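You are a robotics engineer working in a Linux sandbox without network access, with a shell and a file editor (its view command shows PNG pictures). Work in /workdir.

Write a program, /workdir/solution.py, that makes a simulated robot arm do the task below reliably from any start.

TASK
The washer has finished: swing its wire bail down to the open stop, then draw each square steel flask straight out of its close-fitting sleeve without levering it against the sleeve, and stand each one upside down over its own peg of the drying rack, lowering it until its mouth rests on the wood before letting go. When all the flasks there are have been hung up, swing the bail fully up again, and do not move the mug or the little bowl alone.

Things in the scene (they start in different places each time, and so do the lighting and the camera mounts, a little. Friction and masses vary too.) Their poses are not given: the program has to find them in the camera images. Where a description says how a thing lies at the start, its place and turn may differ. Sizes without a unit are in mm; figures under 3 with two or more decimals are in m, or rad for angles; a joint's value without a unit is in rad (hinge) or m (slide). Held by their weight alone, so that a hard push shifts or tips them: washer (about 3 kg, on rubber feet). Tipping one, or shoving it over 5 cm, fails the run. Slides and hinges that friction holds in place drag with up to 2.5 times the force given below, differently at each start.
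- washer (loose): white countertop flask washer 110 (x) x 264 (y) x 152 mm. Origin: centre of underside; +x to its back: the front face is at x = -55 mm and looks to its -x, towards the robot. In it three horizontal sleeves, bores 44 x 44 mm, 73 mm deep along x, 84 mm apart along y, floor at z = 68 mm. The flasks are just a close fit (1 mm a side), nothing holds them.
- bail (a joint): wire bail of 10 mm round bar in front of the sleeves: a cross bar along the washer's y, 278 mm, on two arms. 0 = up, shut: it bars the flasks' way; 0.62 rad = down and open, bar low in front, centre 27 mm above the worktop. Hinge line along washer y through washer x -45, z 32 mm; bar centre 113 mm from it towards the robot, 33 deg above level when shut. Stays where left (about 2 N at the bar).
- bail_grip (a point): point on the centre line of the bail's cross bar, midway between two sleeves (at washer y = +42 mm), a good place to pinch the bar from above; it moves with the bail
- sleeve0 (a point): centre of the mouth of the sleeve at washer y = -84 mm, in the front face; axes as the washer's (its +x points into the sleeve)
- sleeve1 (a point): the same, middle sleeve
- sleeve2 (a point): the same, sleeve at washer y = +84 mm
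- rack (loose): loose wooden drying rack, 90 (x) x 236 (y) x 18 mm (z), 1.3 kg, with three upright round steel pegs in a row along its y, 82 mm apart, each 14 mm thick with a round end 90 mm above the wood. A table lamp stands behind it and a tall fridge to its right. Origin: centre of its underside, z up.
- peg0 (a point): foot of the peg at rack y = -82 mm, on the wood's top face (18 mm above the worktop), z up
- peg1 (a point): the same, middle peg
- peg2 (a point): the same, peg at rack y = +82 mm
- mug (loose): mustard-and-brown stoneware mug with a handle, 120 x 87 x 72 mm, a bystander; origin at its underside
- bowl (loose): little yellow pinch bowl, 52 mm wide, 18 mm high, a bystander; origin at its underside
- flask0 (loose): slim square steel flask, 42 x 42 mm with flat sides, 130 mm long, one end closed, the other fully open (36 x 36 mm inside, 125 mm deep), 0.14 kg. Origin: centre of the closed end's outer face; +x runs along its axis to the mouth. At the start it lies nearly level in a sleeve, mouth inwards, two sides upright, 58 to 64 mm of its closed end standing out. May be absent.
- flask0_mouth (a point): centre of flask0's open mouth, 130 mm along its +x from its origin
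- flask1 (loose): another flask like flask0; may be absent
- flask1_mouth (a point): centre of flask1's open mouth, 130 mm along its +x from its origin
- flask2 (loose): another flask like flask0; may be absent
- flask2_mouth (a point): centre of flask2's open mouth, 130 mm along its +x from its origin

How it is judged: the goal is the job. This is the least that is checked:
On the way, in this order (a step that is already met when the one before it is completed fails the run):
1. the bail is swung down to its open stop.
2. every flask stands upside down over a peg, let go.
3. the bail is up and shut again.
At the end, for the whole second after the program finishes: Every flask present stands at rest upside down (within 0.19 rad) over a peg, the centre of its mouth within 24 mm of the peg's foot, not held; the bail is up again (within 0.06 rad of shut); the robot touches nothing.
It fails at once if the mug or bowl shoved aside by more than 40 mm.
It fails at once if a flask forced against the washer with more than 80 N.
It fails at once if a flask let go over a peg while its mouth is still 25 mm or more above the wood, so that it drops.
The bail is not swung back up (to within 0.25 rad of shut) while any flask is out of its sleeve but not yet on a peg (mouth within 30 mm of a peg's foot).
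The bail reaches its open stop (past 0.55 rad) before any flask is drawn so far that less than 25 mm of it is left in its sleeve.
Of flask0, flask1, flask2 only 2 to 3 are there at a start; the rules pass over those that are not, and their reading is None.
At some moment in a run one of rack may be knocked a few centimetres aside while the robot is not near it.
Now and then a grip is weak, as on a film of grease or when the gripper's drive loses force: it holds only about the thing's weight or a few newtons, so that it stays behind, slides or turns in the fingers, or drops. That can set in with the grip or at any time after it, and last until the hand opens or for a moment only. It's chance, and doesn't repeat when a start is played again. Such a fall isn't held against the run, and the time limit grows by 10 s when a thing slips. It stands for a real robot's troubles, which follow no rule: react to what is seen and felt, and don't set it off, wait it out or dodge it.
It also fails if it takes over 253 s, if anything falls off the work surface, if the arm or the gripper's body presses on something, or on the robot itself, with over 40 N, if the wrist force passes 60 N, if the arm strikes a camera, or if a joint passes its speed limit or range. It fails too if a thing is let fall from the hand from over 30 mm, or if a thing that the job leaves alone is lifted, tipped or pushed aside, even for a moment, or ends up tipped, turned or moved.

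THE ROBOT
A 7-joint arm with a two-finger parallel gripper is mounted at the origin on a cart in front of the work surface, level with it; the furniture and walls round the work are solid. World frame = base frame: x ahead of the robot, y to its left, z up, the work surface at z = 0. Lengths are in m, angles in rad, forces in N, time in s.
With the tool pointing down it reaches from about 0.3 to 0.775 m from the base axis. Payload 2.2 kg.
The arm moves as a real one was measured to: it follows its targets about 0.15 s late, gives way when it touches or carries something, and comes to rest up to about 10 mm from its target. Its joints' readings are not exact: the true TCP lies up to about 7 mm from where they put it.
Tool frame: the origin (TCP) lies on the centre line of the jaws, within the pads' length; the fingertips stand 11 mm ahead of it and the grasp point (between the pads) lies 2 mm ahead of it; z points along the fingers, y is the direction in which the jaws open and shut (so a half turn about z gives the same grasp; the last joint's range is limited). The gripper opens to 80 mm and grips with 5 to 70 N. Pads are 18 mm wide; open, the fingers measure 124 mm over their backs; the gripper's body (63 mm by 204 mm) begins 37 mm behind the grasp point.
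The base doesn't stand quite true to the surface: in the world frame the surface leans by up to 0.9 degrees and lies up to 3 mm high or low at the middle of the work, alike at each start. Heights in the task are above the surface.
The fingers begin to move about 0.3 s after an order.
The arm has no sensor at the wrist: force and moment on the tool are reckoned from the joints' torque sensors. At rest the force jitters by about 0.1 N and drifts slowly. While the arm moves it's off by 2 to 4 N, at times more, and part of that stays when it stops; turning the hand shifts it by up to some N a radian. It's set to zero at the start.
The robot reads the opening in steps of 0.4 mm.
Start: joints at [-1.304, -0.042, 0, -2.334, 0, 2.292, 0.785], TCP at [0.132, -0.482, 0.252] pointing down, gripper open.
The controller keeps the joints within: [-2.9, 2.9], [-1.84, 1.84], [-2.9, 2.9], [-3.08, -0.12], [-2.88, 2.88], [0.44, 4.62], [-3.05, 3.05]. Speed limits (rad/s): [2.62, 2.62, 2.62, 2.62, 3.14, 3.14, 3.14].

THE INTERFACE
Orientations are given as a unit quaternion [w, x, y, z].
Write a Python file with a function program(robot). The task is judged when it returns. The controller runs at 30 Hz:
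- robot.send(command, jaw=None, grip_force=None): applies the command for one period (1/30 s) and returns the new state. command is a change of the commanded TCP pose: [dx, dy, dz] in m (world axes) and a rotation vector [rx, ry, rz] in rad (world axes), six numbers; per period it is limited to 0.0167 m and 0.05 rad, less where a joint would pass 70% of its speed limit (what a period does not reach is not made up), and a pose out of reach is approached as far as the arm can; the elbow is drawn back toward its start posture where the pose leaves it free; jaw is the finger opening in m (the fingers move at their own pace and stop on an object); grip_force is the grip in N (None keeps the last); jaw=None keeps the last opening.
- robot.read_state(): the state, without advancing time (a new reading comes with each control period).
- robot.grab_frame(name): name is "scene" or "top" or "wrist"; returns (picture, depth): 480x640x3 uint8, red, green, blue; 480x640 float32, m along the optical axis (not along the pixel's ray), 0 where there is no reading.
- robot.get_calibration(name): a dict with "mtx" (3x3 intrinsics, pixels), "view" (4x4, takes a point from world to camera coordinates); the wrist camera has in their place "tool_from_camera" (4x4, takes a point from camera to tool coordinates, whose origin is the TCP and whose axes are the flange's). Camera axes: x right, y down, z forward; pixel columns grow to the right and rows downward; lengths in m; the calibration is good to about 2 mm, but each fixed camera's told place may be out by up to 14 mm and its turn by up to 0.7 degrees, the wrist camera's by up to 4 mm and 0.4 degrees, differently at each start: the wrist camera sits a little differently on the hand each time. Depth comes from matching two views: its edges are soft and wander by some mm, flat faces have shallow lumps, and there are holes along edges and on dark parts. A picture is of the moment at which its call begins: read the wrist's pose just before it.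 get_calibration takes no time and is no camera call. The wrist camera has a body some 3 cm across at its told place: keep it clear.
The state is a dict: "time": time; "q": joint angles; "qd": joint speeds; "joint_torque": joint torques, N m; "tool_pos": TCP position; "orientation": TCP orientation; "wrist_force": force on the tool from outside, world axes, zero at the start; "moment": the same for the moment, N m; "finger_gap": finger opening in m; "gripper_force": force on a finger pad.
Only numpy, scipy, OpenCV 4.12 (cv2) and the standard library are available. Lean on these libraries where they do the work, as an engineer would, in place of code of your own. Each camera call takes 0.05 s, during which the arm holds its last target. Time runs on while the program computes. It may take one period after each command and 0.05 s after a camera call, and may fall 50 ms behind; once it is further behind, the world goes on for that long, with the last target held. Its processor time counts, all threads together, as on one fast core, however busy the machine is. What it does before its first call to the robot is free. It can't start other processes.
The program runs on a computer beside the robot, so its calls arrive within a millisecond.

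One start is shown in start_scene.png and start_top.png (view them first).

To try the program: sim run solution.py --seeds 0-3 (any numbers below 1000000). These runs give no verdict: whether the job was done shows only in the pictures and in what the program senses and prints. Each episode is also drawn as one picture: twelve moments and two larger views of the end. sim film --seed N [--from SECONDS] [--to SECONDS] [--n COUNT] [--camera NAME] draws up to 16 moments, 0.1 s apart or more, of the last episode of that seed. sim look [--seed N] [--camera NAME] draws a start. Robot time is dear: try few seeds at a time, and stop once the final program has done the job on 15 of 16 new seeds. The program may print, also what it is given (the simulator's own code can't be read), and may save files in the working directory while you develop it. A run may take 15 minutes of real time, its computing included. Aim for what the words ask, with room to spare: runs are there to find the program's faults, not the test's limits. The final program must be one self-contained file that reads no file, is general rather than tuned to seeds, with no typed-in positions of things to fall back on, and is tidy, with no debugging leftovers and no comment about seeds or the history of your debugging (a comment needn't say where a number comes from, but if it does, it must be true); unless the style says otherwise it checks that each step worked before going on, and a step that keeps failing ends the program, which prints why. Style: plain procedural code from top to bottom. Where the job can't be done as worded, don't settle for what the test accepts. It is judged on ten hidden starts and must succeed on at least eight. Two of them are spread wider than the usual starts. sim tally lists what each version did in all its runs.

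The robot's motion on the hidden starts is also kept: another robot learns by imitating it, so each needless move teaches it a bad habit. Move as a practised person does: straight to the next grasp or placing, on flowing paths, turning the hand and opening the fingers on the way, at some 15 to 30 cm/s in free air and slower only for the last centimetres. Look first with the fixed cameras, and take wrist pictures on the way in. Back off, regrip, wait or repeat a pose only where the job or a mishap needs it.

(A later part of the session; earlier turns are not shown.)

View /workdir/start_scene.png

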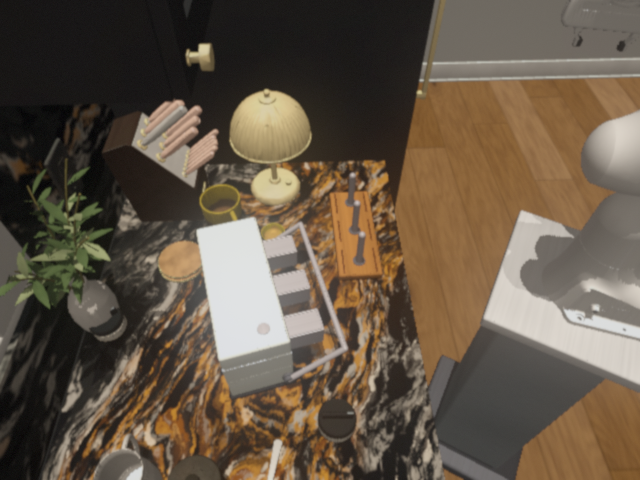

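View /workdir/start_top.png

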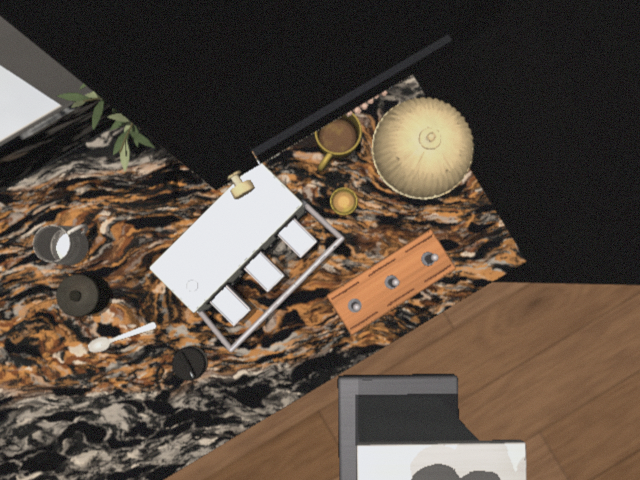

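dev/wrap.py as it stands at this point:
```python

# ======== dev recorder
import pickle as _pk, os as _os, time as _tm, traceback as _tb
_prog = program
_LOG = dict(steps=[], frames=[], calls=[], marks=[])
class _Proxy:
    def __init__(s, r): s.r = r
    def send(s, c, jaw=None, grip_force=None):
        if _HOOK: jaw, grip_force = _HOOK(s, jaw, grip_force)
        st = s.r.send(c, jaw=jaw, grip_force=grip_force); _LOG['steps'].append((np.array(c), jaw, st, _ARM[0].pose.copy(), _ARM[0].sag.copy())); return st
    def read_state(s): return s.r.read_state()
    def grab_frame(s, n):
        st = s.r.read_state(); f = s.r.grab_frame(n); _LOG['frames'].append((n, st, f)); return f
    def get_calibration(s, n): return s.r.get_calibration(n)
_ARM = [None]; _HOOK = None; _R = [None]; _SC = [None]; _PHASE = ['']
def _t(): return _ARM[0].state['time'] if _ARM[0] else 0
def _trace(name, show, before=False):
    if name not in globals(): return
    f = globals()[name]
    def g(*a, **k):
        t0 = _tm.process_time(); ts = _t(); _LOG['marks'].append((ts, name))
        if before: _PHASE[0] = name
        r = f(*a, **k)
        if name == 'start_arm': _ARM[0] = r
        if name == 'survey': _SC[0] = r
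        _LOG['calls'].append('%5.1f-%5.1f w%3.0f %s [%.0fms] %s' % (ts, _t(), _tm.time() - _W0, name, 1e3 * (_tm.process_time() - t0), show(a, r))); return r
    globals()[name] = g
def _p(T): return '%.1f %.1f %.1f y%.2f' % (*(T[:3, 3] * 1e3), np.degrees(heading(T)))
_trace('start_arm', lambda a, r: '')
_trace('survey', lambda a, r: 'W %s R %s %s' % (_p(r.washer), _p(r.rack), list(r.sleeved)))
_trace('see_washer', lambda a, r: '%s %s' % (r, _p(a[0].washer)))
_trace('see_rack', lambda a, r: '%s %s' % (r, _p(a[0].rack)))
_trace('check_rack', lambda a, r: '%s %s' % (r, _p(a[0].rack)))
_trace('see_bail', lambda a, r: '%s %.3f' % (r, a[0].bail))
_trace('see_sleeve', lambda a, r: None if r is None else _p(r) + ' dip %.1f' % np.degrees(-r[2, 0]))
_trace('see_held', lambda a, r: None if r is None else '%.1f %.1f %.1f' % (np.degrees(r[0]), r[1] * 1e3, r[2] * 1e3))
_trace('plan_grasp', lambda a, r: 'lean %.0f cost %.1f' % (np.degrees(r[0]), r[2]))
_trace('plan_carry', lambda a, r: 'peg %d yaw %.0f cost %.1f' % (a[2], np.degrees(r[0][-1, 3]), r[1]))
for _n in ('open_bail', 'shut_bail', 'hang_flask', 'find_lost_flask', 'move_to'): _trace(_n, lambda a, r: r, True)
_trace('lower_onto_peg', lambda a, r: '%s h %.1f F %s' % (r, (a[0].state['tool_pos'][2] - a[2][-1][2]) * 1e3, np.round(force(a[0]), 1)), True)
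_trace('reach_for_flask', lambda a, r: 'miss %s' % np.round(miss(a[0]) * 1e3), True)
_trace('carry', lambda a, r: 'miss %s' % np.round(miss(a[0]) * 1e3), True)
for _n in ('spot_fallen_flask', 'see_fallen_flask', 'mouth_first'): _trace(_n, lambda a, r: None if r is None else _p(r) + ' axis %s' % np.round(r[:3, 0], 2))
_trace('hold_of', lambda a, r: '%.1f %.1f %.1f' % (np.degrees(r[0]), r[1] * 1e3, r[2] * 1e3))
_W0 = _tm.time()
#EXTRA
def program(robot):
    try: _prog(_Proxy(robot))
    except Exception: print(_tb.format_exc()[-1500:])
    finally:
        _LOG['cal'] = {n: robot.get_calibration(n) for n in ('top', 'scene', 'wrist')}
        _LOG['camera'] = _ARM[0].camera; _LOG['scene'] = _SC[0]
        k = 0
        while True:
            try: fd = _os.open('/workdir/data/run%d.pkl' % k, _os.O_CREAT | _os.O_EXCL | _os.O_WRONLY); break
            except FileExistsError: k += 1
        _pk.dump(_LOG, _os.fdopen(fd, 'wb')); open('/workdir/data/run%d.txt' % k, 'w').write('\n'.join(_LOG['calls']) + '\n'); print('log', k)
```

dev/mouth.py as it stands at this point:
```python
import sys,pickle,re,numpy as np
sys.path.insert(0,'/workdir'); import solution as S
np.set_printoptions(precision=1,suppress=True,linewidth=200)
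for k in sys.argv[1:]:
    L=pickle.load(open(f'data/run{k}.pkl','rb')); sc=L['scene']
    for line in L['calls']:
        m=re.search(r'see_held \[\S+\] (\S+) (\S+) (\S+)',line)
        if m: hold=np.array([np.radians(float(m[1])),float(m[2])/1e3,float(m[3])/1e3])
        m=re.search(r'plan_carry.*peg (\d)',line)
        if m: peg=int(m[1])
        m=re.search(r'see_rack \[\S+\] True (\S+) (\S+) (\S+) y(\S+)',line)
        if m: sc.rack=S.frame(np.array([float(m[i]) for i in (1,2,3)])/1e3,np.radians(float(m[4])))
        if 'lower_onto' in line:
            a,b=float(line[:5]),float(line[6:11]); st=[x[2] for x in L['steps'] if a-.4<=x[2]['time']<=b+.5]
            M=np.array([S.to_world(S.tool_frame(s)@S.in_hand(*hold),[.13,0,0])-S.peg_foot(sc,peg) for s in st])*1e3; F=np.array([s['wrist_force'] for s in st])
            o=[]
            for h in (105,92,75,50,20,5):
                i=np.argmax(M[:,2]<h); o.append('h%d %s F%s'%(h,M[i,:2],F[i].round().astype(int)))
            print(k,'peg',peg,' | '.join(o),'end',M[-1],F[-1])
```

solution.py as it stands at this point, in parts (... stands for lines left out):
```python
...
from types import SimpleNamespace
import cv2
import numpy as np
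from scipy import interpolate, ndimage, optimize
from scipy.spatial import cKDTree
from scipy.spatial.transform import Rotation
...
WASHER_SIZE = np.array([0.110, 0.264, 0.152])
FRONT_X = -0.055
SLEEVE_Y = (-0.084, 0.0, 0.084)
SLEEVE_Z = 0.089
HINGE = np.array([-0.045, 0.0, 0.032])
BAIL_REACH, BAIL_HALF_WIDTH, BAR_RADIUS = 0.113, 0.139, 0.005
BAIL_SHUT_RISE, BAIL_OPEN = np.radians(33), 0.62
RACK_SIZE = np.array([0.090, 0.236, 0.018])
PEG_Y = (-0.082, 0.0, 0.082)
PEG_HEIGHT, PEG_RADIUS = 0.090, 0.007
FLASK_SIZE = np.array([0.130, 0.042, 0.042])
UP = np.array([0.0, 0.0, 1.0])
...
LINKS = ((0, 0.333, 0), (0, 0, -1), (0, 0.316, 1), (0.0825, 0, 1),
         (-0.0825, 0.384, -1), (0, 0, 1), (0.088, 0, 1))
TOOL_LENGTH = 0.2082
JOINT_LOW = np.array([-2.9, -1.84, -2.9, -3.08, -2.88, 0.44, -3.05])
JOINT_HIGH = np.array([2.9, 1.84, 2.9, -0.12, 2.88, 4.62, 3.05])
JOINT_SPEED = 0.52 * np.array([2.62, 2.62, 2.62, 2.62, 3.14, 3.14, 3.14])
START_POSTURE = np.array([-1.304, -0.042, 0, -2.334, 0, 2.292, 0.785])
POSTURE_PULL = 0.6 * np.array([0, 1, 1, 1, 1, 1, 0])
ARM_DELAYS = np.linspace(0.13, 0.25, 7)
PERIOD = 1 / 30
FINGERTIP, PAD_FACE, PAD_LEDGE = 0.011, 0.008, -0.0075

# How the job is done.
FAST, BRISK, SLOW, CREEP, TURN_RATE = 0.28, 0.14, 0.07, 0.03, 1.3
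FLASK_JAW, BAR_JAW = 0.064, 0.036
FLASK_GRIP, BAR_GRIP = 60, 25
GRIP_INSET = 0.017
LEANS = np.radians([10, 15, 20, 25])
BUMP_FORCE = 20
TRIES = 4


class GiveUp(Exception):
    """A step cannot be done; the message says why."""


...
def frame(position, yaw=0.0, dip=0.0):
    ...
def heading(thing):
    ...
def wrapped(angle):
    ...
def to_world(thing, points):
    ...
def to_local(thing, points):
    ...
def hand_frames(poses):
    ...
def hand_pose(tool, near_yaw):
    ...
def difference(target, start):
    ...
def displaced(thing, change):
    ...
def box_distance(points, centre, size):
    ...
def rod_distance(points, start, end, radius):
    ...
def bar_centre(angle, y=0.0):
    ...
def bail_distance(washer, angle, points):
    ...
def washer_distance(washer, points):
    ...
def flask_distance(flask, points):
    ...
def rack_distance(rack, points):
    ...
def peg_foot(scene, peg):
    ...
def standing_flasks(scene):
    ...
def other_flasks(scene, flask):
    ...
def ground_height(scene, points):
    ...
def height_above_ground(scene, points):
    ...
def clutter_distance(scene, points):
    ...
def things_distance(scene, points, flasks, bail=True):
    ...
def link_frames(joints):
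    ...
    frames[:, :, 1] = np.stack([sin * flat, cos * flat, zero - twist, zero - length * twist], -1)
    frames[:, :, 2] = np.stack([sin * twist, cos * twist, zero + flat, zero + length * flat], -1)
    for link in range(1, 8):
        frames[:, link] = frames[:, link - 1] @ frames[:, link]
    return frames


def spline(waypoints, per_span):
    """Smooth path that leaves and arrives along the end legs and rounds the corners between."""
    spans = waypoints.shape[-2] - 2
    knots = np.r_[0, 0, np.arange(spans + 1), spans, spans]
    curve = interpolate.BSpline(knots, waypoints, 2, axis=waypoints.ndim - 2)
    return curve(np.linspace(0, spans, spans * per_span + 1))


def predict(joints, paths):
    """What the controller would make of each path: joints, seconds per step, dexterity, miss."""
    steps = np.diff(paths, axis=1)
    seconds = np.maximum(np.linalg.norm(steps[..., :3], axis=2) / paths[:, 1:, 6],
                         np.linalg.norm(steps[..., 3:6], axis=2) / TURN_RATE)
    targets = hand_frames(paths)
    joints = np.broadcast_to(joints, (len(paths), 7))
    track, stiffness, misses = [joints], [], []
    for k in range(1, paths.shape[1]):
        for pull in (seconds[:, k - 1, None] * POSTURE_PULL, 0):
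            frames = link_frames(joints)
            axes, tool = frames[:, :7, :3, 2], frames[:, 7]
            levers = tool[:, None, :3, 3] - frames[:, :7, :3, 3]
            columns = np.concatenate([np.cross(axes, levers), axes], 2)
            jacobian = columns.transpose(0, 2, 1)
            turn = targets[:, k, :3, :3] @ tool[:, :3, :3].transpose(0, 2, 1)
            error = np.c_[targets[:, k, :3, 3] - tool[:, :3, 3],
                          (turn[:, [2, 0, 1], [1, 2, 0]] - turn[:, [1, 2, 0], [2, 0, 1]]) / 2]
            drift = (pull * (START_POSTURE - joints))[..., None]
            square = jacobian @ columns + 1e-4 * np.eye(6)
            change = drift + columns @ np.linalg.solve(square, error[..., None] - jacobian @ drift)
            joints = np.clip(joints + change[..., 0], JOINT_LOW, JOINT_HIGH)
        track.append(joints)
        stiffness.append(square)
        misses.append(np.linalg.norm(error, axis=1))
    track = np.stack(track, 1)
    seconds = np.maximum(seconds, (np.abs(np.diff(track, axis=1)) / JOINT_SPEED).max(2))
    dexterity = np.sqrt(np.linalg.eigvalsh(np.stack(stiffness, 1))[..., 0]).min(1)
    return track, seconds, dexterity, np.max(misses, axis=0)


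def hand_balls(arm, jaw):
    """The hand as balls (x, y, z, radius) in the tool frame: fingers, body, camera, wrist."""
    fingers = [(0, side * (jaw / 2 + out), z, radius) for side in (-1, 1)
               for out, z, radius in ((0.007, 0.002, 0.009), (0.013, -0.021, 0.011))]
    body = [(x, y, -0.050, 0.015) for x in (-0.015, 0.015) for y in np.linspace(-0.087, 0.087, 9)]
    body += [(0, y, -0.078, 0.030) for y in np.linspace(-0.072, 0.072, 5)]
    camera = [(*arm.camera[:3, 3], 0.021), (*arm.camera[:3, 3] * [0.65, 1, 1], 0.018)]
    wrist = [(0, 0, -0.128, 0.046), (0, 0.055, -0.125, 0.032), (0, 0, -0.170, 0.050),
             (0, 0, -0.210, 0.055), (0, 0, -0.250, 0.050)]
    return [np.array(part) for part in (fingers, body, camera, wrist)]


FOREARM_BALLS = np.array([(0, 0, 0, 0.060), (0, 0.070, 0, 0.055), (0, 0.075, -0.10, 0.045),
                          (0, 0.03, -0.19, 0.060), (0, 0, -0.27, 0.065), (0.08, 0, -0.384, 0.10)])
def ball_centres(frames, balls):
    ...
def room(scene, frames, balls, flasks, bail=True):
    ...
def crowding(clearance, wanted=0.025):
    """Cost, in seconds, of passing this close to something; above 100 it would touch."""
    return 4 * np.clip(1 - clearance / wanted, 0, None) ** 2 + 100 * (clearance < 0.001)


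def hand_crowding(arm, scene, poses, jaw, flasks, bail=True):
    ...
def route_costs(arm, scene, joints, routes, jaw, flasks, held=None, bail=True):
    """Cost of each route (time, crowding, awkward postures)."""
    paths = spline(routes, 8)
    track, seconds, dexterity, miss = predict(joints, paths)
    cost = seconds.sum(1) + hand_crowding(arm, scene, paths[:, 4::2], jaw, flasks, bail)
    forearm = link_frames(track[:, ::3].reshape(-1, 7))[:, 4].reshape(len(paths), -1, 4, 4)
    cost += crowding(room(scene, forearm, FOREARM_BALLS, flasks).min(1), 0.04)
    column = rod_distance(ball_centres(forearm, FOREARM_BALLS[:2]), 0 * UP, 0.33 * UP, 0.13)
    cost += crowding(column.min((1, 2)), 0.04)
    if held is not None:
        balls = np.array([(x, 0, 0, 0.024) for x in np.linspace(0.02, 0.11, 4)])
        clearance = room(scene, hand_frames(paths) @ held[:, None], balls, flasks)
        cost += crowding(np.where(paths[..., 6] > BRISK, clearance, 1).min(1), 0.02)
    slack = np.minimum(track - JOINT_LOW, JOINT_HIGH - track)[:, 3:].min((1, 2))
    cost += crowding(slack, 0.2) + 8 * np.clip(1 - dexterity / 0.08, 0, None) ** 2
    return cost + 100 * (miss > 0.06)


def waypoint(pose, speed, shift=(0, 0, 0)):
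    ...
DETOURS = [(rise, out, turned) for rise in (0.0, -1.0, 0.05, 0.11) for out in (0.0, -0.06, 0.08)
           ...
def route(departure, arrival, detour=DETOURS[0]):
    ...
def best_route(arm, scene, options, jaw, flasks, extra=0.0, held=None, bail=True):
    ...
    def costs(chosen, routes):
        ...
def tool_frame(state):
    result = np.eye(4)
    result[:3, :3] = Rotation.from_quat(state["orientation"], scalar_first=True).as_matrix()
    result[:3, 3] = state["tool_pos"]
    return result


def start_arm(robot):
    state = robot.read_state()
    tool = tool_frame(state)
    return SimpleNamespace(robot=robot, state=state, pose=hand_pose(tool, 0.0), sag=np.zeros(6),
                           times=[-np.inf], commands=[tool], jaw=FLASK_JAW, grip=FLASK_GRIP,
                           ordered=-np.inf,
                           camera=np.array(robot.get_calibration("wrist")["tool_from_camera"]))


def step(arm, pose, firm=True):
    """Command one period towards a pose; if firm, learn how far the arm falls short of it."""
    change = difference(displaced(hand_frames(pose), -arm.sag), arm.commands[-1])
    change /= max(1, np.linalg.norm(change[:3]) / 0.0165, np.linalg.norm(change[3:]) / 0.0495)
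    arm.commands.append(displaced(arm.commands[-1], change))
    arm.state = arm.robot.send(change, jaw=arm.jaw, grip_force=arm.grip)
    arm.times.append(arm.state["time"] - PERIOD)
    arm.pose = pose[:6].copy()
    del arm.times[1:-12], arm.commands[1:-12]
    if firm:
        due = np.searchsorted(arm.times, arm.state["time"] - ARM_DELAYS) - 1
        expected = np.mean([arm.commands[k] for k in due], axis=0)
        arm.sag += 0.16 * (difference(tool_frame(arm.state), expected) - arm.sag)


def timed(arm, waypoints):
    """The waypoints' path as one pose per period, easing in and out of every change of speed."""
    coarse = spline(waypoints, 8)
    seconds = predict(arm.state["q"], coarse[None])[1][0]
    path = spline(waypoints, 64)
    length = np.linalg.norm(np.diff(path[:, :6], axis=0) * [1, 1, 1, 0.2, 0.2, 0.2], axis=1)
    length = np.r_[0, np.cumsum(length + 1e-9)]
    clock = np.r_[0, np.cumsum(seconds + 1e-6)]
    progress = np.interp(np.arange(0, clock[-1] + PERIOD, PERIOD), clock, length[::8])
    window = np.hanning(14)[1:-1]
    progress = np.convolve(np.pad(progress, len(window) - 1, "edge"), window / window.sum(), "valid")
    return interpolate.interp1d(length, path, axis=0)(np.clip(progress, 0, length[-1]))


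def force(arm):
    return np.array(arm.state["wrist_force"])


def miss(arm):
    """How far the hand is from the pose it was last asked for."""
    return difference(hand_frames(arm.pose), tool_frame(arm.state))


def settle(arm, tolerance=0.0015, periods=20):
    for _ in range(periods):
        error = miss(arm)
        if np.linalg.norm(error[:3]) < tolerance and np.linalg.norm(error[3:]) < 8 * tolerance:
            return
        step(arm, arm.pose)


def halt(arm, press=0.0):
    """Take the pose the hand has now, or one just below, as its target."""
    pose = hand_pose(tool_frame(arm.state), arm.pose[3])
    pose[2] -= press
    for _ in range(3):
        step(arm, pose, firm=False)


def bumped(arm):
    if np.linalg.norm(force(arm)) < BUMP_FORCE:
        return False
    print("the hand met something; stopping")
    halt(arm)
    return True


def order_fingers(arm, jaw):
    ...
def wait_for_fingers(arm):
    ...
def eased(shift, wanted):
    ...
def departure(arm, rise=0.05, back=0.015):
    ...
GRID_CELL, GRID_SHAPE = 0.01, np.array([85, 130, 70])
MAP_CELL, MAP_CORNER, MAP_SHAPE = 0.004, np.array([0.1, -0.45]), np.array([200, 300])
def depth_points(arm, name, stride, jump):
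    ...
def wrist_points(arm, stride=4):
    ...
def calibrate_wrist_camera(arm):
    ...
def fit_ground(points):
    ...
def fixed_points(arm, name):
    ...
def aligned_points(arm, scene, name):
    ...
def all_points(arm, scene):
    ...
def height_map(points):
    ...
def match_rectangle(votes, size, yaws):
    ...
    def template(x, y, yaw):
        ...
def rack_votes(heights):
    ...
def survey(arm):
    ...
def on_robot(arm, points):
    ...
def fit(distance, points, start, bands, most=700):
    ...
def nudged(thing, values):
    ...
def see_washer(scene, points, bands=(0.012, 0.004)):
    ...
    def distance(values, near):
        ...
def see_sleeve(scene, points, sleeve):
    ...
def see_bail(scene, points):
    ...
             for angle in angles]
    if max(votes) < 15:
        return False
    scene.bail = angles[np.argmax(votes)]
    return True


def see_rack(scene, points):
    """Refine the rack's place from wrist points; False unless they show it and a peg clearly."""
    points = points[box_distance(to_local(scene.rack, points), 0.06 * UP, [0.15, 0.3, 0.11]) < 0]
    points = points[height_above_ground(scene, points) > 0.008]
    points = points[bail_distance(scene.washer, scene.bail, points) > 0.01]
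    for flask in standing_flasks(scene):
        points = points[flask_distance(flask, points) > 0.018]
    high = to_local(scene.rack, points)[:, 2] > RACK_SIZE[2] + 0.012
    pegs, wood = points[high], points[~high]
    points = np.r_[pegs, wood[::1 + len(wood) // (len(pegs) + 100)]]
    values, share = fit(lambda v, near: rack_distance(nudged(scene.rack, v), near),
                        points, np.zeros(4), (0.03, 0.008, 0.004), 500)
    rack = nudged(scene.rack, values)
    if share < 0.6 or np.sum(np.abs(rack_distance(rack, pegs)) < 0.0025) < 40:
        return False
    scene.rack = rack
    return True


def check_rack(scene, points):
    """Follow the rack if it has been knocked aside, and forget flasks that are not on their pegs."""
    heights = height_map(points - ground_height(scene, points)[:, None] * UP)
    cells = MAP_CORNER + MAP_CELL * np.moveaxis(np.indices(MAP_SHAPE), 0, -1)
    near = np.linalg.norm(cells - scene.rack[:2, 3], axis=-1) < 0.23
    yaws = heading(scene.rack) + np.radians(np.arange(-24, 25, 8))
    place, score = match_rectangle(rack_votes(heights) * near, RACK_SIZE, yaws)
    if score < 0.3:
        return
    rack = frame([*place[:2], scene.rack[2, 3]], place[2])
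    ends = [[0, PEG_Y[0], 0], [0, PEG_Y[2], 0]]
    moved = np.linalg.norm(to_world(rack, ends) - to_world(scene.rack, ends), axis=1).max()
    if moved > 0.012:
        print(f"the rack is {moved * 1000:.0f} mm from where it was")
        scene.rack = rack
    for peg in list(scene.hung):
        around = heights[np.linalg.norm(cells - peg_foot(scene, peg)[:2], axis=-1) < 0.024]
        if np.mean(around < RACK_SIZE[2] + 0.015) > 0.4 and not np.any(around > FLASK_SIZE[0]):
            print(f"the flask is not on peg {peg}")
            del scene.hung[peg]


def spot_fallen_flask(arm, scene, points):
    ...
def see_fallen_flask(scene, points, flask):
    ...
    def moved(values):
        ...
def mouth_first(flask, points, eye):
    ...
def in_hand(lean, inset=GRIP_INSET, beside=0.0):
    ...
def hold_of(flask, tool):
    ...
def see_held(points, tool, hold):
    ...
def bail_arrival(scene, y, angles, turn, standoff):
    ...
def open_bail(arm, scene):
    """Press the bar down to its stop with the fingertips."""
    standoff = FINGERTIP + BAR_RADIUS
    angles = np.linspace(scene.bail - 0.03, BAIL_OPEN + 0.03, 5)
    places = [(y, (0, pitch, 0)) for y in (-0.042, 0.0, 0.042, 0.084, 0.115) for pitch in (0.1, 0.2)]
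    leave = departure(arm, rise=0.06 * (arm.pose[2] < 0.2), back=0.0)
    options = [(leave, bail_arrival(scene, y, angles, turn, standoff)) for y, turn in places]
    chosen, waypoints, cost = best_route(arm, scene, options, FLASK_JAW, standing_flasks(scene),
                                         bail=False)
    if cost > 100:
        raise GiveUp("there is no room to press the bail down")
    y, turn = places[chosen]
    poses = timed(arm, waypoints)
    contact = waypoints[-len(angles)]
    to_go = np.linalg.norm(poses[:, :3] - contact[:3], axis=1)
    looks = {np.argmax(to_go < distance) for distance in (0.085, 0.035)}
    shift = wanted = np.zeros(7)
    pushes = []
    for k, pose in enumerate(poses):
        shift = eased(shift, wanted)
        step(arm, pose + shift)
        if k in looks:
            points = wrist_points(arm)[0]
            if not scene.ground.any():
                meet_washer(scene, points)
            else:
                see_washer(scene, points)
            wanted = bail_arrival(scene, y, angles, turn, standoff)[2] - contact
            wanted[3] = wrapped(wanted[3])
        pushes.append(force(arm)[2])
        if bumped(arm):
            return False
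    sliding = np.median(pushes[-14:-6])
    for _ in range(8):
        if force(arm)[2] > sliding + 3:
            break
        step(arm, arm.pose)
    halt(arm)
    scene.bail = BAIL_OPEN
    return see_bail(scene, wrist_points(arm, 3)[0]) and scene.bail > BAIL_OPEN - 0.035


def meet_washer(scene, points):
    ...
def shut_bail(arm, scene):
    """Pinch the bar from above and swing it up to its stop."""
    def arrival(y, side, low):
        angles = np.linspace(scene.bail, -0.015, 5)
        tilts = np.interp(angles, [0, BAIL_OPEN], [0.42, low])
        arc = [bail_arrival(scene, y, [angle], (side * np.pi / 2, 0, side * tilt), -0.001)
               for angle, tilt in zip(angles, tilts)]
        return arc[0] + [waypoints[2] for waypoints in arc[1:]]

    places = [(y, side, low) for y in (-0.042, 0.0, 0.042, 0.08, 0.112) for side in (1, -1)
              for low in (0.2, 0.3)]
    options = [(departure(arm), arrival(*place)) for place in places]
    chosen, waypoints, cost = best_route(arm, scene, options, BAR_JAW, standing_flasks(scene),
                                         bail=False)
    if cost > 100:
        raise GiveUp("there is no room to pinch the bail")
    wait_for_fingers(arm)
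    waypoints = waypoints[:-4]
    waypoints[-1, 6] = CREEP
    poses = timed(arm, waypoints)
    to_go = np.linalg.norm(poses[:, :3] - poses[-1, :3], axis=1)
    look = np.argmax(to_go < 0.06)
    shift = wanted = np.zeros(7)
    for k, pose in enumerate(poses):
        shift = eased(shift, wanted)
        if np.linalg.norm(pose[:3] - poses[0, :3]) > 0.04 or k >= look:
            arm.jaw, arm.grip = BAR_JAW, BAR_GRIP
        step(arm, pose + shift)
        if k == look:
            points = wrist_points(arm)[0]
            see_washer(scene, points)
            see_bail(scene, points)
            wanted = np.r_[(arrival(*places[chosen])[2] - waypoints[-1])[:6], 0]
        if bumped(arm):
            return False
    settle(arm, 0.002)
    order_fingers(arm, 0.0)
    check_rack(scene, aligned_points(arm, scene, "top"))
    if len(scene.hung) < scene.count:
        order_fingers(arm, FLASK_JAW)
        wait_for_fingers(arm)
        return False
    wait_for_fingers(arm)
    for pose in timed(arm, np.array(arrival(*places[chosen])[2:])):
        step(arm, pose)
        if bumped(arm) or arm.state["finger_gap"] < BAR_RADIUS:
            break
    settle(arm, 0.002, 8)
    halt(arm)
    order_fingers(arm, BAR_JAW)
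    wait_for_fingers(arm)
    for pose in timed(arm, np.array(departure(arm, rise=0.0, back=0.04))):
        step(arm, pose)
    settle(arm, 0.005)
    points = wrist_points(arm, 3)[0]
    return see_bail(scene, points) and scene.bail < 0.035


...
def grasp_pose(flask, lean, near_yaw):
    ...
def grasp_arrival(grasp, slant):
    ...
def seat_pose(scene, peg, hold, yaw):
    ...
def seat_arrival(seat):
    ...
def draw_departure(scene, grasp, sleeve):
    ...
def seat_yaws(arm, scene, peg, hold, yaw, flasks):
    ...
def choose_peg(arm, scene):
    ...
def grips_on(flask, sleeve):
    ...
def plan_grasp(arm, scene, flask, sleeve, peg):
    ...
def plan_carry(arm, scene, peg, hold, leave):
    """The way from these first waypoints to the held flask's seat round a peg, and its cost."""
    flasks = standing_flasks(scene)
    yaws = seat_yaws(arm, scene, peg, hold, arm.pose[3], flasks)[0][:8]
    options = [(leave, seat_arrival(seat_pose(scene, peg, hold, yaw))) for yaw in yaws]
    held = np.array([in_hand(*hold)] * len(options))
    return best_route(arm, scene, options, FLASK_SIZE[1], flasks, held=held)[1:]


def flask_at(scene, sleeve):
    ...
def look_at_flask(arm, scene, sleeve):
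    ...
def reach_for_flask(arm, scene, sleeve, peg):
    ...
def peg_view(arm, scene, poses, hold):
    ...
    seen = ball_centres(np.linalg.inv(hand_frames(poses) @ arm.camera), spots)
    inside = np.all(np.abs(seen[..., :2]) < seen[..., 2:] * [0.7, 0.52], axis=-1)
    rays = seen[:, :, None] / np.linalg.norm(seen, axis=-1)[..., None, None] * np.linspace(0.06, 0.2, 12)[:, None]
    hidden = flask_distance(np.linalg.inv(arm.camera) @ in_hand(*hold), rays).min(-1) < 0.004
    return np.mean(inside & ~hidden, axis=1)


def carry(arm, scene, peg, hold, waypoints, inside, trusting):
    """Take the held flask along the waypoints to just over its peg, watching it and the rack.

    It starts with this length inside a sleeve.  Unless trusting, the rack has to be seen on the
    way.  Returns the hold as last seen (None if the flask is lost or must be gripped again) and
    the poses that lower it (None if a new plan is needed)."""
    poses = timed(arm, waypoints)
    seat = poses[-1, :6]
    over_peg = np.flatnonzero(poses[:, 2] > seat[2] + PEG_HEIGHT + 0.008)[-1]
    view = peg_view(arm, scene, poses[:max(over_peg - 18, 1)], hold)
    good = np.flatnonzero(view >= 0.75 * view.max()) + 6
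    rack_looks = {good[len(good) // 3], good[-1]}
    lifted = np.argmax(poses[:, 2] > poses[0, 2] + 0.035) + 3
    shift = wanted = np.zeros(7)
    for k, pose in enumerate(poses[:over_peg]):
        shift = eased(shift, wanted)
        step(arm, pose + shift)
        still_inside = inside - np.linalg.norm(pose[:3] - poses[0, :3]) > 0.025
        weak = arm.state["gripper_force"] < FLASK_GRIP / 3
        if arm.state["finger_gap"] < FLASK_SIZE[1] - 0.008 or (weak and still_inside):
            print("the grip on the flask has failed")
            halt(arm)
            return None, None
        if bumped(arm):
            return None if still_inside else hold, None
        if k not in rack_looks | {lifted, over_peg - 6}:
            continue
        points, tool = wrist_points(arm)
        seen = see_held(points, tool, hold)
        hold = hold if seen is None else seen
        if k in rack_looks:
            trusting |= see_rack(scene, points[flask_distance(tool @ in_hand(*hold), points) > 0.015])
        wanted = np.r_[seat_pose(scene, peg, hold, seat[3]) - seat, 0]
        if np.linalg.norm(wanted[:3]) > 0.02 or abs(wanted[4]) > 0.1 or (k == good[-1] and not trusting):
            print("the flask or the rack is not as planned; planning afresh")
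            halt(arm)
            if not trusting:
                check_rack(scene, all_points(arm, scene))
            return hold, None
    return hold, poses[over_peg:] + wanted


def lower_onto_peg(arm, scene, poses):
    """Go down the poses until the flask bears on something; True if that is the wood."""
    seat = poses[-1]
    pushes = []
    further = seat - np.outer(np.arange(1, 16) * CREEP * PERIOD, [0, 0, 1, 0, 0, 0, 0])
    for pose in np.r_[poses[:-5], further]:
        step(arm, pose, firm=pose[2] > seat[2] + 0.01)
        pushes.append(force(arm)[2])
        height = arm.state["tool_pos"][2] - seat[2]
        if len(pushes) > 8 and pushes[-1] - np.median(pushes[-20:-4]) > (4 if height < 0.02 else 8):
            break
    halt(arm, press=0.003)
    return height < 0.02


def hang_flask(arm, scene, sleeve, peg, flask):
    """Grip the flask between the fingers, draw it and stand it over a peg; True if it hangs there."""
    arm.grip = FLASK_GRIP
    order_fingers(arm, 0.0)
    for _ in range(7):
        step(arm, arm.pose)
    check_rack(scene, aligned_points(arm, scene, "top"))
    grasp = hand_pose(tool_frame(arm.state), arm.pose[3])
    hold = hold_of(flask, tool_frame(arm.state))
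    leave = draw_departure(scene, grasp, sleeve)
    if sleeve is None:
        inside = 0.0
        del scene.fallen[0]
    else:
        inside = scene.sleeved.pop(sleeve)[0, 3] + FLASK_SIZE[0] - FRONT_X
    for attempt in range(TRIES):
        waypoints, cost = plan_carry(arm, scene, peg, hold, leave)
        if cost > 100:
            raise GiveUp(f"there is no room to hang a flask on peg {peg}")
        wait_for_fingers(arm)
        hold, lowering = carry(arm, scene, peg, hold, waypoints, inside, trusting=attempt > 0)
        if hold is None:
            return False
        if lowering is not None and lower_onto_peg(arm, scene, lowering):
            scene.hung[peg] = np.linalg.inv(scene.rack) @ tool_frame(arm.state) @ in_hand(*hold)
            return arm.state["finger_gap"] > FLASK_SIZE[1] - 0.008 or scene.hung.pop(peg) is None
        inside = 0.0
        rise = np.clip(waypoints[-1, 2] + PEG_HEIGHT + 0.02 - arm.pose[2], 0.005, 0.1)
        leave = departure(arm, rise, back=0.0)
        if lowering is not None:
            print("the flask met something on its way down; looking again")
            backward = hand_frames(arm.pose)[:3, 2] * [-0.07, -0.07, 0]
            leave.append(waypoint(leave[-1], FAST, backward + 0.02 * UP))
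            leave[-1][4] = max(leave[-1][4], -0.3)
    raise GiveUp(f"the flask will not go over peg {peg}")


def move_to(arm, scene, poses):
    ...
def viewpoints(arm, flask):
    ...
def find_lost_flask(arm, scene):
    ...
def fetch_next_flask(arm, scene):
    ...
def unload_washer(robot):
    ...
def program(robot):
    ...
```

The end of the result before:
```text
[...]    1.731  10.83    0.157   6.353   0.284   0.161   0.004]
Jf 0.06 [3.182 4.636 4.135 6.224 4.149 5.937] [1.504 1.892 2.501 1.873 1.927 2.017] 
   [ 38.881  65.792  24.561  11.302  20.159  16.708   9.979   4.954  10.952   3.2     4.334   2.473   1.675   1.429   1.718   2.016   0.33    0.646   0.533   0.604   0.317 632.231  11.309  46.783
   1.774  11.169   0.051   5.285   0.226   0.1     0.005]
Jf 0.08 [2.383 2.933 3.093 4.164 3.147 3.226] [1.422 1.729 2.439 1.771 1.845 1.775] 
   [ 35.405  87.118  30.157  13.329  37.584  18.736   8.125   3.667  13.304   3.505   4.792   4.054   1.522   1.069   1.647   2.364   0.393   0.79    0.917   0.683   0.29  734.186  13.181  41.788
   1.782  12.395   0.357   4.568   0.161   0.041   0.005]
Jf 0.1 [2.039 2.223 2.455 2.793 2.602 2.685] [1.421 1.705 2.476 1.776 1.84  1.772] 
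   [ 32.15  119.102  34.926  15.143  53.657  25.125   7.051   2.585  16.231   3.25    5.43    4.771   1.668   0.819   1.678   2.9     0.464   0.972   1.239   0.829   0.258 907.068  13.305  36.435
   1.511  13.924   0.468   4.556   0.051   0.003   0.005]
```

```bash
cd /workdir; cat > dev/jid4.py <<'E'
exec(open('dev/jid3.py').read().split('x0=np.r_')[0])
def res(x,d,C):
    Kq,Dq,f=x[:7],x[7:14],x[14:21]; kx,kr,dx,dr=x[21:25]; J=d['Jf']; JT=J.transpose(0,2,1)
    g=lambda a,b: np.diag(a)+JT@(np.repeat(b,3)[:,None]*J)
    tq=g(Dq,[dx,dr])@d['V'][...,None]+g([x[26]]*3+[x[27]]*4,[x[25],0])@d['A'][...,None]+(f*np.tanh(d['V']/.005))[...,None]
    r=(d['Jt']@((d['Q']-C)[...,None]+np.linalg.solve(g(Kq,[kx,kr]),tq)))[...,0]*W
    return r[(d['t']>1)&(abs(d['V']).max(1)>.1)]
x0=np.r_[40,30,50,25,35,25,10,4,6,5,5,3,2,1,[.8]*4,[.4]*3,750,15,37,2,3,.4,.05]
for delay in (.09,.1,.11):
    Cs=[cmd(d,delay) for d in D.values()]
    f=lambda y:np.concatenate([res(x0*np.exp(y),d,C) for d,C in zip(D.values(),Cs)])
    r=least_squares(lambda y:np.r_[f(y).ravel(),y*.012],0*x0,loss='soft_l1',f_scale=.003,max_nfev=12)
    print(delay,f(0*x0).std(0)*1e3,f(r.x).std(0)*1e3,'\n  ',x0*np.exp(r.x))
E
OMP_NUM_THREADS=1 python3 dev/jid4.py
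```

```text
0.09 [2.289 2.396 2.926 3.295 2.645 2.362] [1.582 1.8   2.406 1.864 1.781 1.751] 
   [ 40.949  43.34   49.233   8.446  53.098  18.052   7.462   3.856   7.701   4.688   3.892   5.182   1.276   0.934   1.609   1.542   0.57    0.681   1.31    0.646   0.281 755.784  14.234  34.272
   1.746   4.562   0.674   0.021]
0.1 [2.159 2.282 2.644 2.836 2.433 2.606] [1.576 1.788 2.442 1.887 1.776 1.774] 
   [ 42.082  49.905  50.375   9.647  54.317  20.319   7.379   3.49    8.374   4.202   4.272   4.794   1.289   0.865   1.726   1.678   0.606   0.735   1.335   0.699   0.278 820.356  14.553  30.476
   1.642   4.59    0.629   0.007]
0.11 [2.185 2.63  2.546 2.818 2.41  3.616] [1.581 1.788 2.51  1.929 1.795 1.826] 
   [ 42.042  57.774  49.586  10.739  51.742  23.139   7.277   3.022   9.073   3.551   4.668   4.062   1.292   0.789   1.842   1.837   0.623   0.785   1.27    0.761   0.273 892.612  14.596  26.024
   1.506   4.694   0.55    0.003]
```

```bash
cd /workdir; cat > dev/rk.py <<'E'
import sys,pickle,re,copy,numpy as np,cv2
sys.path.insert(0,'/workdir'); import solution as S
from types import SimpleNamespace as NS
class R:
    def __init__(s,L,f): s.L=L;s.f=f
    def read_state(s): return s.f[1]
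    def grab_frame(s,n): return s.f[2]
    def get_calibration(s,n): return s.L['cal'][n]
def arm_for(L,f): return NS(robot=R(L,f),camera=L['camera'],state=f[1])
if __name__=='__main__':
  L=pickle.load(open('data/run1.pkl','rb')); sc=L['scene']; sc.rack=S.frame([.5042,.0402,.0021],np.radians(16.39)); ims=[]
  for f in L['frames']:
    if f[0]=='wrist' and (9.9<f[1]['time']<10.7 or 6.9<f[1]['time']<7.3):
        P,T=S.wrist_points(arm_for(L,f),2); Q=S.to_local(sc.rack,P); Q=Q[(Q[:,2]>.008)&(Q[:,2]<.115)]
        im=np.zeros((500,500,3),np.uint8); i=(250-Q[:,0]*3000).astype(int); j=(450-Q[:,1]*3000).astype(int); ok=(i>=0)&(i<500)&(j>=0)&(j<500)
        im[i[ok],j[ok]]=cv2.applyColorMap((Q[ok,2]*2200).astype(np.uint8),cv2.COLORMAP_TURBO)[:,0]
        cv2.rectangle(im,(450-354,250-135),(600,250+135),(255,255,255)); cv2.circle(im,(450-246,250),21,(255,255,255)); ims.append(im)
  cv2.imwrite('pics/hm.png',np.hstack(ims))
E
python3 dev/rk.py
```

View /workdir/pics/hm.png

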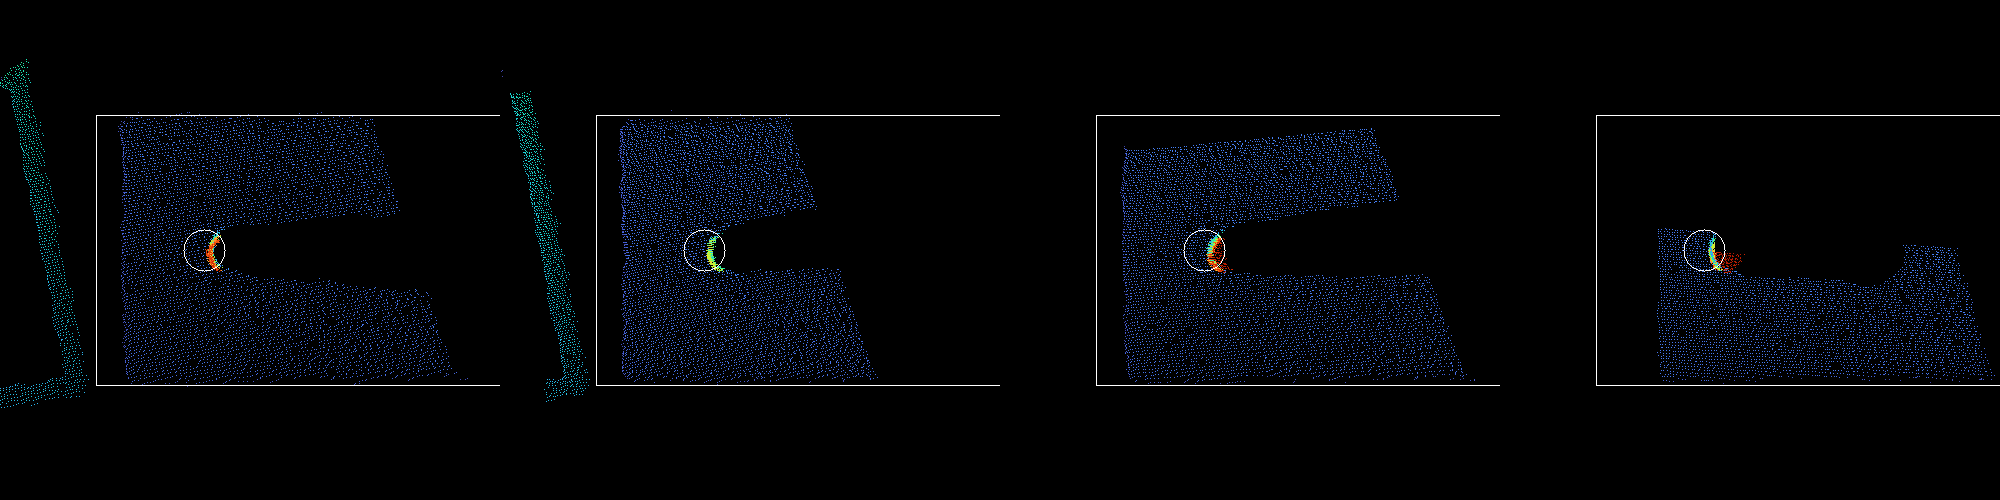

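```bash
cd /workdir; cat > dev/ed.py <<'E'
s=open('/workdir/solution.py').read()
def rep(a,b):
    global s
    assert s.count(a)>=1,a
    s=s.replace(a,b)
def between(a,b,new):
    global s
    i=s.index(a); j=s.index(b,i) if b else len(s); s=s[:i]+new+s[j:]
def save(): open('/workdir/solution.py','w').write(s)
E
cat > /tmp/e.py <<'E'
exec(open('/workdir/dev/ed.py').read())
rep('''ARM_DELAYS = np.linspace(0.13, 0.25, 7)
PERIOD = 1 / 30
FINGERTIP, PAD_FACE, PAD_LEDGE = 0.011, 0.008, -0.0075
''','''PERIOD = 1 / 30
FINGERTIP, PAD_FACE, PAD_LEDGE, FLANGE_BACK = 0.011, 0.008, -0.0075, 0.1012

# How the arm follows its target, fitted to recorded moves: a delay, then a spring, a damper and
# a mass, each as seven terms at the joints and two (shift, turn) at the flange, and dry friction.
ARM_DELAYS = np.linspace(0.08, 0.125, 4)
ARM_SPRING = ((42, 50, 50, 9.6, 54, 20, 7.4), (820, 14.6))
ARM_DAMPER = ((3.5, 8.4, 4.2, 4.3, 4.8, 1.3, 0.87), (30.5, 1.64))
ARM_MASS = ((0.63, 0.63, 0.63, 0, 0, 0, 0), (4.6, 0))
ARM_FRICTION = np.array([1.7, 1.7, 0.6, 0.74, 1.3, 0.7, 0.28])
''')
rep("FAST, BRISK, SLOW, CREEP, TURN_RATE = 0.28, 0.14, 0.07, 0.03, 1.3\n","FAST, BRISK, SLOW, CREEP, TURN_RATE = 0.28, 0.14, 0.07, 0.03, 1.25\nACCELERATION, TURN_ACCELERATION = 1.0, 3.5\n")
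rep("BUMP_FORCE = 20","BUMP_FORCE = 16")
rep('''def spline(''','''def jacobians(frames, back=0.0):
    """Jacobians of the point this far behind the TCP, for each set of link frames."""
    axes, tool = frames[:, :7, :3, 2], frames[:, 7:, :3]
    levers = tool[..., 3] - back * tool[..., 2] - frames[:, :7, :3, 3]
    return np.concatenate([np.cross(axes, levers), axes], 2).transpose(0, 2, 1)


def joint_changes(jacobian, motion, drift):
    """The controller's joint changes for a tool motion, with the drift of its spare freedom."""
    columns, drift = jacobian.transpose(0, 2, 1), drift[..., None]
    rest = np.linalg.solve(jacobian @ columns + 1e-4 * np.eye(6), motion[..., None] - jacobian @ drift)
    return (drift + columns @ rest)[..., 0]


def spline(''')
between("    steps = np.diff(paths, axis=1)","def hand_balls",'''    steps = np.diff(paths, axis=1)
    bends = np.gradient(steps, axis=1)
    seconds = np.max([np.linalg.norm(steps[..., :3], axis=2) / paths[:, 1:, 6],
                      np.linalg.norm(steps[..., 3:6], axis=2) / TURN_RATE,
                      np.sqrt(np.linalg.norm(bends[..., :3], axis=2) / ACCELERATION),
                      np.sqrt(np.linalg.norm(bends[..., 3:6], axis=2) / TURN_ACCELERATION)], axis=0)
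    targets = hand_frames(paths)
    joints = np.broadcast_to(joints, (len(paths), 7))
    track, squares, misses = [joints], [], []
    for k in range(1, paths.shape[1]):
        for pull in (seconds[:, k - 1, None] * POSTURE_PULL, 0):
            frames = link_frames(joints)
            jacobian, tool = jacobians(frames), frames[:, 7]
            turn = targets[:, k, :3, :3] @ tool[:, :3, :3].transpose(0, 2, 1)
            error = np.c_[targets[:, k, :3, 3] - tool[:, :3, 3],
                          (turn[:, [2, 0, 1], [1, 2, 0]] - turn[:, [1, 2, 0], [2, 0, 1]]) / 2]
            change = joint_changes(jacobian, error, pull * (START_POSTURE - joints))
            joints = np.clip(joints + change, JOINT_LOW, JOINT_HIGH)
        track.append(joints)
        squares.append(jacobian @ jacobian.transpose(0, 2, 1))
        misses.append(np.linalg.norm(error, axis=1))
    track = np.stack(track, 1)
    seconds = np.maximum(seconds, (np.abs(np.diff(track, axis=1)) / JOINT_SPEED).max(2))
    dexterity = np.sqrt(np.abs(np.linalg.eigvalsh(np.stack(squares, 1))[..., 0])).min(1)
    return track, seconds, dexterity, np.max(misses, axis=0)


''')
rep("100 * (clearance < 0.001)","100 * (clearance < -0.002)")
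rep('''        cost += crowding(np.where(paths[..., 6] > BRISK, clearance, 1).min(1), 0.02)
''','''        cost += crowding(np.where(paths[..., 6] > BRISK, clearance, 1)[:, 8:].min(1), 0.02)
''')
rep("cost += crowding(slack, 0.2) +","cost += crowding(slack - 0.01, 0.2) +")
between("def start_arm","def timed",'''def start_arm(robot):
    """Everything the program keeps about the arm and its commands."""
    state = robot.read_state()
    tool = tool_frame(state)
    return SimpleNamespace(
        robot=robot, state=state, pose=hand_pose(tool, 0.0), command=tool, times=[-np.inf], aims=[tool],
        sag=np.zeros(6), rates=np.zeros(7), surge=np.zeros(7), rubbing=np.zeros(7),
        usual_force=np.zeros(3), jaw=FLASK_JAW, grip=FLASK_GRIP, ordered=-np.inf,
        camera=np.array(robot.get_calibration("wrist")["tool_from_camera"]))


def lead(arm, target):
    """How far the command must run ahead of a moving target for the arm to stay on it."""
    def matrix(terms):
        return np.diag(terms[0]) + flange.T @ (np.repeat(terms[1], 3)[:, None] * flange)

    joints = np.array([arm.state["q"]])
    joints += joint_changes(jacobians(link_frames(joints)), difference(target, tool_frame(arm.state)),
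                            0 * joints)
    frames = link_frames(joints)
    jacobian, flange = jacobians(frames), jacobians(frames, FLANGE_BACK)[0]
    velocity = difference(target, hand_frames(arm.pose)) / PERIOD
    rates = joint_changes(jacobian, velocity, POSTURE_PULL * (START_POSTURE - joints))[0]
    rates = arm.rates + 0.6 * (np.clip(rates, -2, 2) - arm.rates)
    arm.surge += 0.5 * ((rates - arm.rates) / PERIOD - arm.surge)
    arm.rubbing += (np.sign(rates) - arm.rubbing) * np.minimum(np.abs(rates) * PERIOD / 0.002, 0.5)
    arm.rates = rates
    torque = matrix(ARM_DAMPER) @ rates + matrix(ARM_MASS) @ arm.surge + ARM_FRICTION * arm.rubbing
    return jacobian[0] @ np.linalg.solve(matrix(ARM_SPRING), torque)


def step(arm, pose, firm=True):
    """Command one period towards a pose; if firm, learn how far the arm falls short of it."""
    target = hand_frames(pose)
    aim = displaced(target, -arm.sag)
    change = difference(displaced(aim, lead(arm, target)), arm.command)
    change /= max(1, np.linalg.norm(change[:3]) / 0.0165, np.linalg.norm(change[3:]) / 0.0495)
    arm.usual_force += 0.04 * (force(arm) - arm.usual_force)
    arm.state = arm.robot.send(change, jaw=arm.jaw, grip_force=arm.grip)
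    arm.pose, arm.command = pose[:6].copy(), displaced(arm.command, change)
    arm.times = [-np.inf, *arm.times[-6:], arm.state["time"] - PERIOD]
    arm.aims = [arm.aims[0], *arm.aims[-6:], aim]
    if firm:
        due = np.searchsorted(arm.times, arm.state["time"] - ARM_DELAYS) - 1
        expected = np.mean([arm.aims[k] for k in due], axis=0)
        arm.sag += 0.16 * (difference(tool_frame(arm.state), expected) - arm.sag)


''')
rep('''    pose = hand_pose(tool_frame(arm.state), arm.pose[3])
    pose[2] -= press
    for _ in range(3):
        step(arm, pose, firm=False)
''','''    arm.pose = hand_pose(tool_frame(arm.state), arm.pose[3])
    arm.pose[2] -= press
    for _ in range(3):
        step(arm, arm.pose, firm=False)
''')
rep("np.linalg.norm(force(arm)) < BUMP_FORCE","np.linalg.norm(force(arm) - arm.usual_force) < BUMP_FORCE")
between("def see_rack","def check_rack",'''def see_rack(scene, points, eye):
    """Refine the rack's place from the pegs in wrist points; False if they leave it in doubt."""
    local = to_local(scene.rack, points)
    expected, found = [], []
    shafts = local[np.abs(local[:, 2] - RACK_SIZE[2] - PEG_HEIGHT / 2) < PEG_HEIGHT / 2 - 0.014]
    for y in [y for peg, y in enumerate(PEG_Y) if peg not in scene.hung]:
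        near = shafts[np.hypot(shafts[:, 0], shafts[:, 1] - y) < 0.032]
        if len(near) < 20 or np.ptp(near[:, 2]) < 0.015:
            continue
        face = np.median(near[:, :2], axis=0)
        if np.mean(np.linalg.norm(near[:, :2] - face, axis=1) < PEG_RADIUS + 0.002) > 0.8:
            sight = face - to_local(scene.rack, eye)[:2]
            expected.append(y)
            found.append(face + 0.85 * PEG_RADIUS * sight / np.linalg.norm(sight))
    if not found:
        return False
    errors = np.array(found) - np.outer(expected, [0, 1])
    if len(found) == 1 and np.linalg.norm(errors) > 0.014:
        return False
    spread = np.array(expected) - np.mean(expected)
    turn = -spread @ errors[:, 0] / (spread @ spread + 0.001)
    wood = local[box_distance(local, RACK_SIZE[2] * UP, RACK_SIZE * [0.8, 0.9, 1]) < 0, 2]
    lift = np.median(wood) - RACK_SIZE[2] if len(wood) > 50 else 0.0
    scene.rack = scene.rack @ frame([*errors.mean(0) + [turn * np.mean(expected), 0], lift], turn)
    return True


''')
rep("trusting |= see_rack(scene, points[flask_distance(tool @ in_hand(*hold), points) > 0.015])",
"points = points[flask_distance(tool @ in_hand(*hold), points) > 0.015]\n            trusting |= see_rack(scene, points, (tool @ arm.camera)[:3, 3])")
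rep("(side * np.pi / 2, 0, side * tilt)","(side * np.pi / 2, 0, -side * tilt)")
rep("angles = np.linspace(scene.bail - 0.03, BAIL_OPEN + 0.03, 5)","angles = np.linspace(scene.bail - 0.03, BAIL_OPEN + 0.02, 5)")
rep('''        step(arm, arm.pose)
    halt(arm)
    scene.bail = BAIL_OPEN''','''        step(arm, arm.pose)
    halt(arm, press=-0.005)
    scene.bail = BAIL_OPEN''')
rep("0.75 * view.max()) + 6","0.75 * view.max()) + 3")
rep("poses[:max(over_peg - 18, 1)]","poses[:max(over_peg - 15, 1)]")
rep('''    hold = hold_of(flask, tool_frame(arm.state))
    leave = draw_departure(scene, grasp, sleeve)
''','''    hold = hold_of(flask, tool_frame(arm.state))
    leave = draw_departure(scene, grasp, sleeve)
    arm.sag += difference(hand_frames(grasp), hand_frames(arm.pose)) / 2
    arm.pose = grasp
''')
rep('''            scene.hung[peg] = np.linalg.inv(scene.rack) @ tool_frame(arm.state) @ in_hand(*hold)
            return arm.state["finger_gap"] > FLASK_SIZE[1] - 0.008 or scene.hung.pop(peg) is None
''','''            if holding(arm):
                scene.hung[peg] = np.linalg.inv(scene.rack) @ tool_frame(arm.state) @ in_hand(*hold)
            return peg in scene.hung
''')
rep('''if arm.state["finger_gap"] < FLASK_SIZE[1] - 0.008 or (weak''','''if not holding(arm) or (weak''')
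rep('''def carry(''','''def holding(arm):
    return arm.state["finger_gap"] > FLASK_SIZE[1] - 0.008


def carry(''')
rep("arm.pose[2], 0.005, 0.1)","arm.pose[2], 0.005 if lowering is None else 0.03, 0.1)")
rep('''def lower_onto_peg(arm, scene, poses):
    """Go down the poses until the flask bears on something; True if that is the wood."""
    seat = poses[-1]
''','''def lower_onto_peg(arm, poses, hold):
    """Go down the poses until the flask bears on something; True if that is the wood."""
    seat = poses[-1]
    mouth = to_world(in_hand(*hold), FLASK_SIZE * [1, 0, 0])
    for _ in range(20):
        aside = to_world(tool_frame(arm.state), mouth) - to_world(hand_frames(seat), mouth)
        if np.linalg.norm(aside[:2]) < 0.008:
            break
        step(arm, poses[0])
''')
rep("lower_onto_peg(arm, scene, lowering)","lower_onto_peg(arm, lowering, hold)")
rep("step(arm, pose, firm=pose[2] > seat[2] + 0.01)","step(arm, pose, firm=pose[2] > seat[2] + 0.005)")
rep('''    held = np.array([in_hand(*hold)] * len(options))
    return best_route(arm, scene, options, FLASK_SIZE[1], flasks, held=held)[1:]''','''    blind = [1 - peg_view(arm, scene, spline(route(*option), 3), hold).max() for option in options]
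    held = np.array([in_hand(*hold)] * len(options))
    return best_route(arm, scene, options, FLASK_SIZE[1], flasks, 2 * np.array(blind), held)[1:]''')
save()
w=open('/workdir/dev/wrap.py').read()
w=w.replace("a[2][-1][2]","a[1][-1][2]")
open('/workdir/dev/wrap.py','w').write(w)
E
python3 /tmp/e.py; cat > dev/rk2.py <<'E'
from rk import *
for k in (1,2,3,4):
  L=pickle.load(open(f'data/run{k}.pkl','rb')); sc=L['scene']; l=[c for c in L['calls'] if 'check_rack' in c][0].split()[-4:]
  r0=S.frame(np.array(l[:3],float)/1e3,np.radians(float(l[3][1:]))); ts=[float(c[:5]) for c in L['calls'] if 'see_rack' in c]; hung=list(sc.hung); print(k,l)
  for n,t in enumerate(ts):
    f=min(L['frames'],key=lambda f:abs(f[1]['time']-t)); sc.rack=r0.copy(); sc.hung={p:0 for p in hung[:n//2]}; a=arm_for(L,f); P,T=S.wrist_points(a)
    h=S.see_held(P,T,np.array([.3,.02,0])); P=P[S.flask_distance(T@S.in_hand(*h),P)>.015]
    print('  ',t,S.see_rack(sc,P,(T@a.camera)[:3,3]),np.round(sc.rack[:3,3]*1e3,1),np.degrees(S.heading(sc.rack)).round(1))
E
python3 dev/rk2.py
```

```text
1 ['504.2', '40.2', '2.1', 'y16.39']
   10.3 True [506.   31.7   1.8] 16.4
   10.5 True [505.5  31.4   1.5] 16.4
2 ['477.5', '75.0', '1.9', 'y46.79']
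   10.6 True [480.1  71.    2.6] 47.7
   10.8 True [480.3  70.4   2.7] 47.8
   19.8 True [478.5  70.8   1.1] 46.8
   20.3 True [481.1  73.3   1.9] 46.8
3 ['508.4', '30.9', '1.4', 'y39.12']
   10.4 True [509.8  26.3   2.3] 38.7
   10.6 True [510.2  26.5   2.6] 38.7
   20.9 True [510.   27.7   1.4] 39.1
   21.1 True [510.7  26.8   1.9] 38.4
   31.7 True [510.   28.5   1.1] 39.1
   32.0 True [510.1  28.5   1.7] 39.1
4 ['472.3', '146.0', '-0.2', 'y52.03']
   10.8 True [477.6 142.5   0.9] 52.6
   11.2 True [ 4.778e+02  1.418e+02 -2.000e-01] 52.6
   19.7 True [4.776e+02 1.435e+02 4.000e-01] 52.0
   20.1 True [477.9 143.4   0.8] 52.0
   28.6 True [476.9 144.   -0.8] 52.0
   28.9 True [ 4.769e+02  1.437e+02 -3.000e-01] 52.0
```

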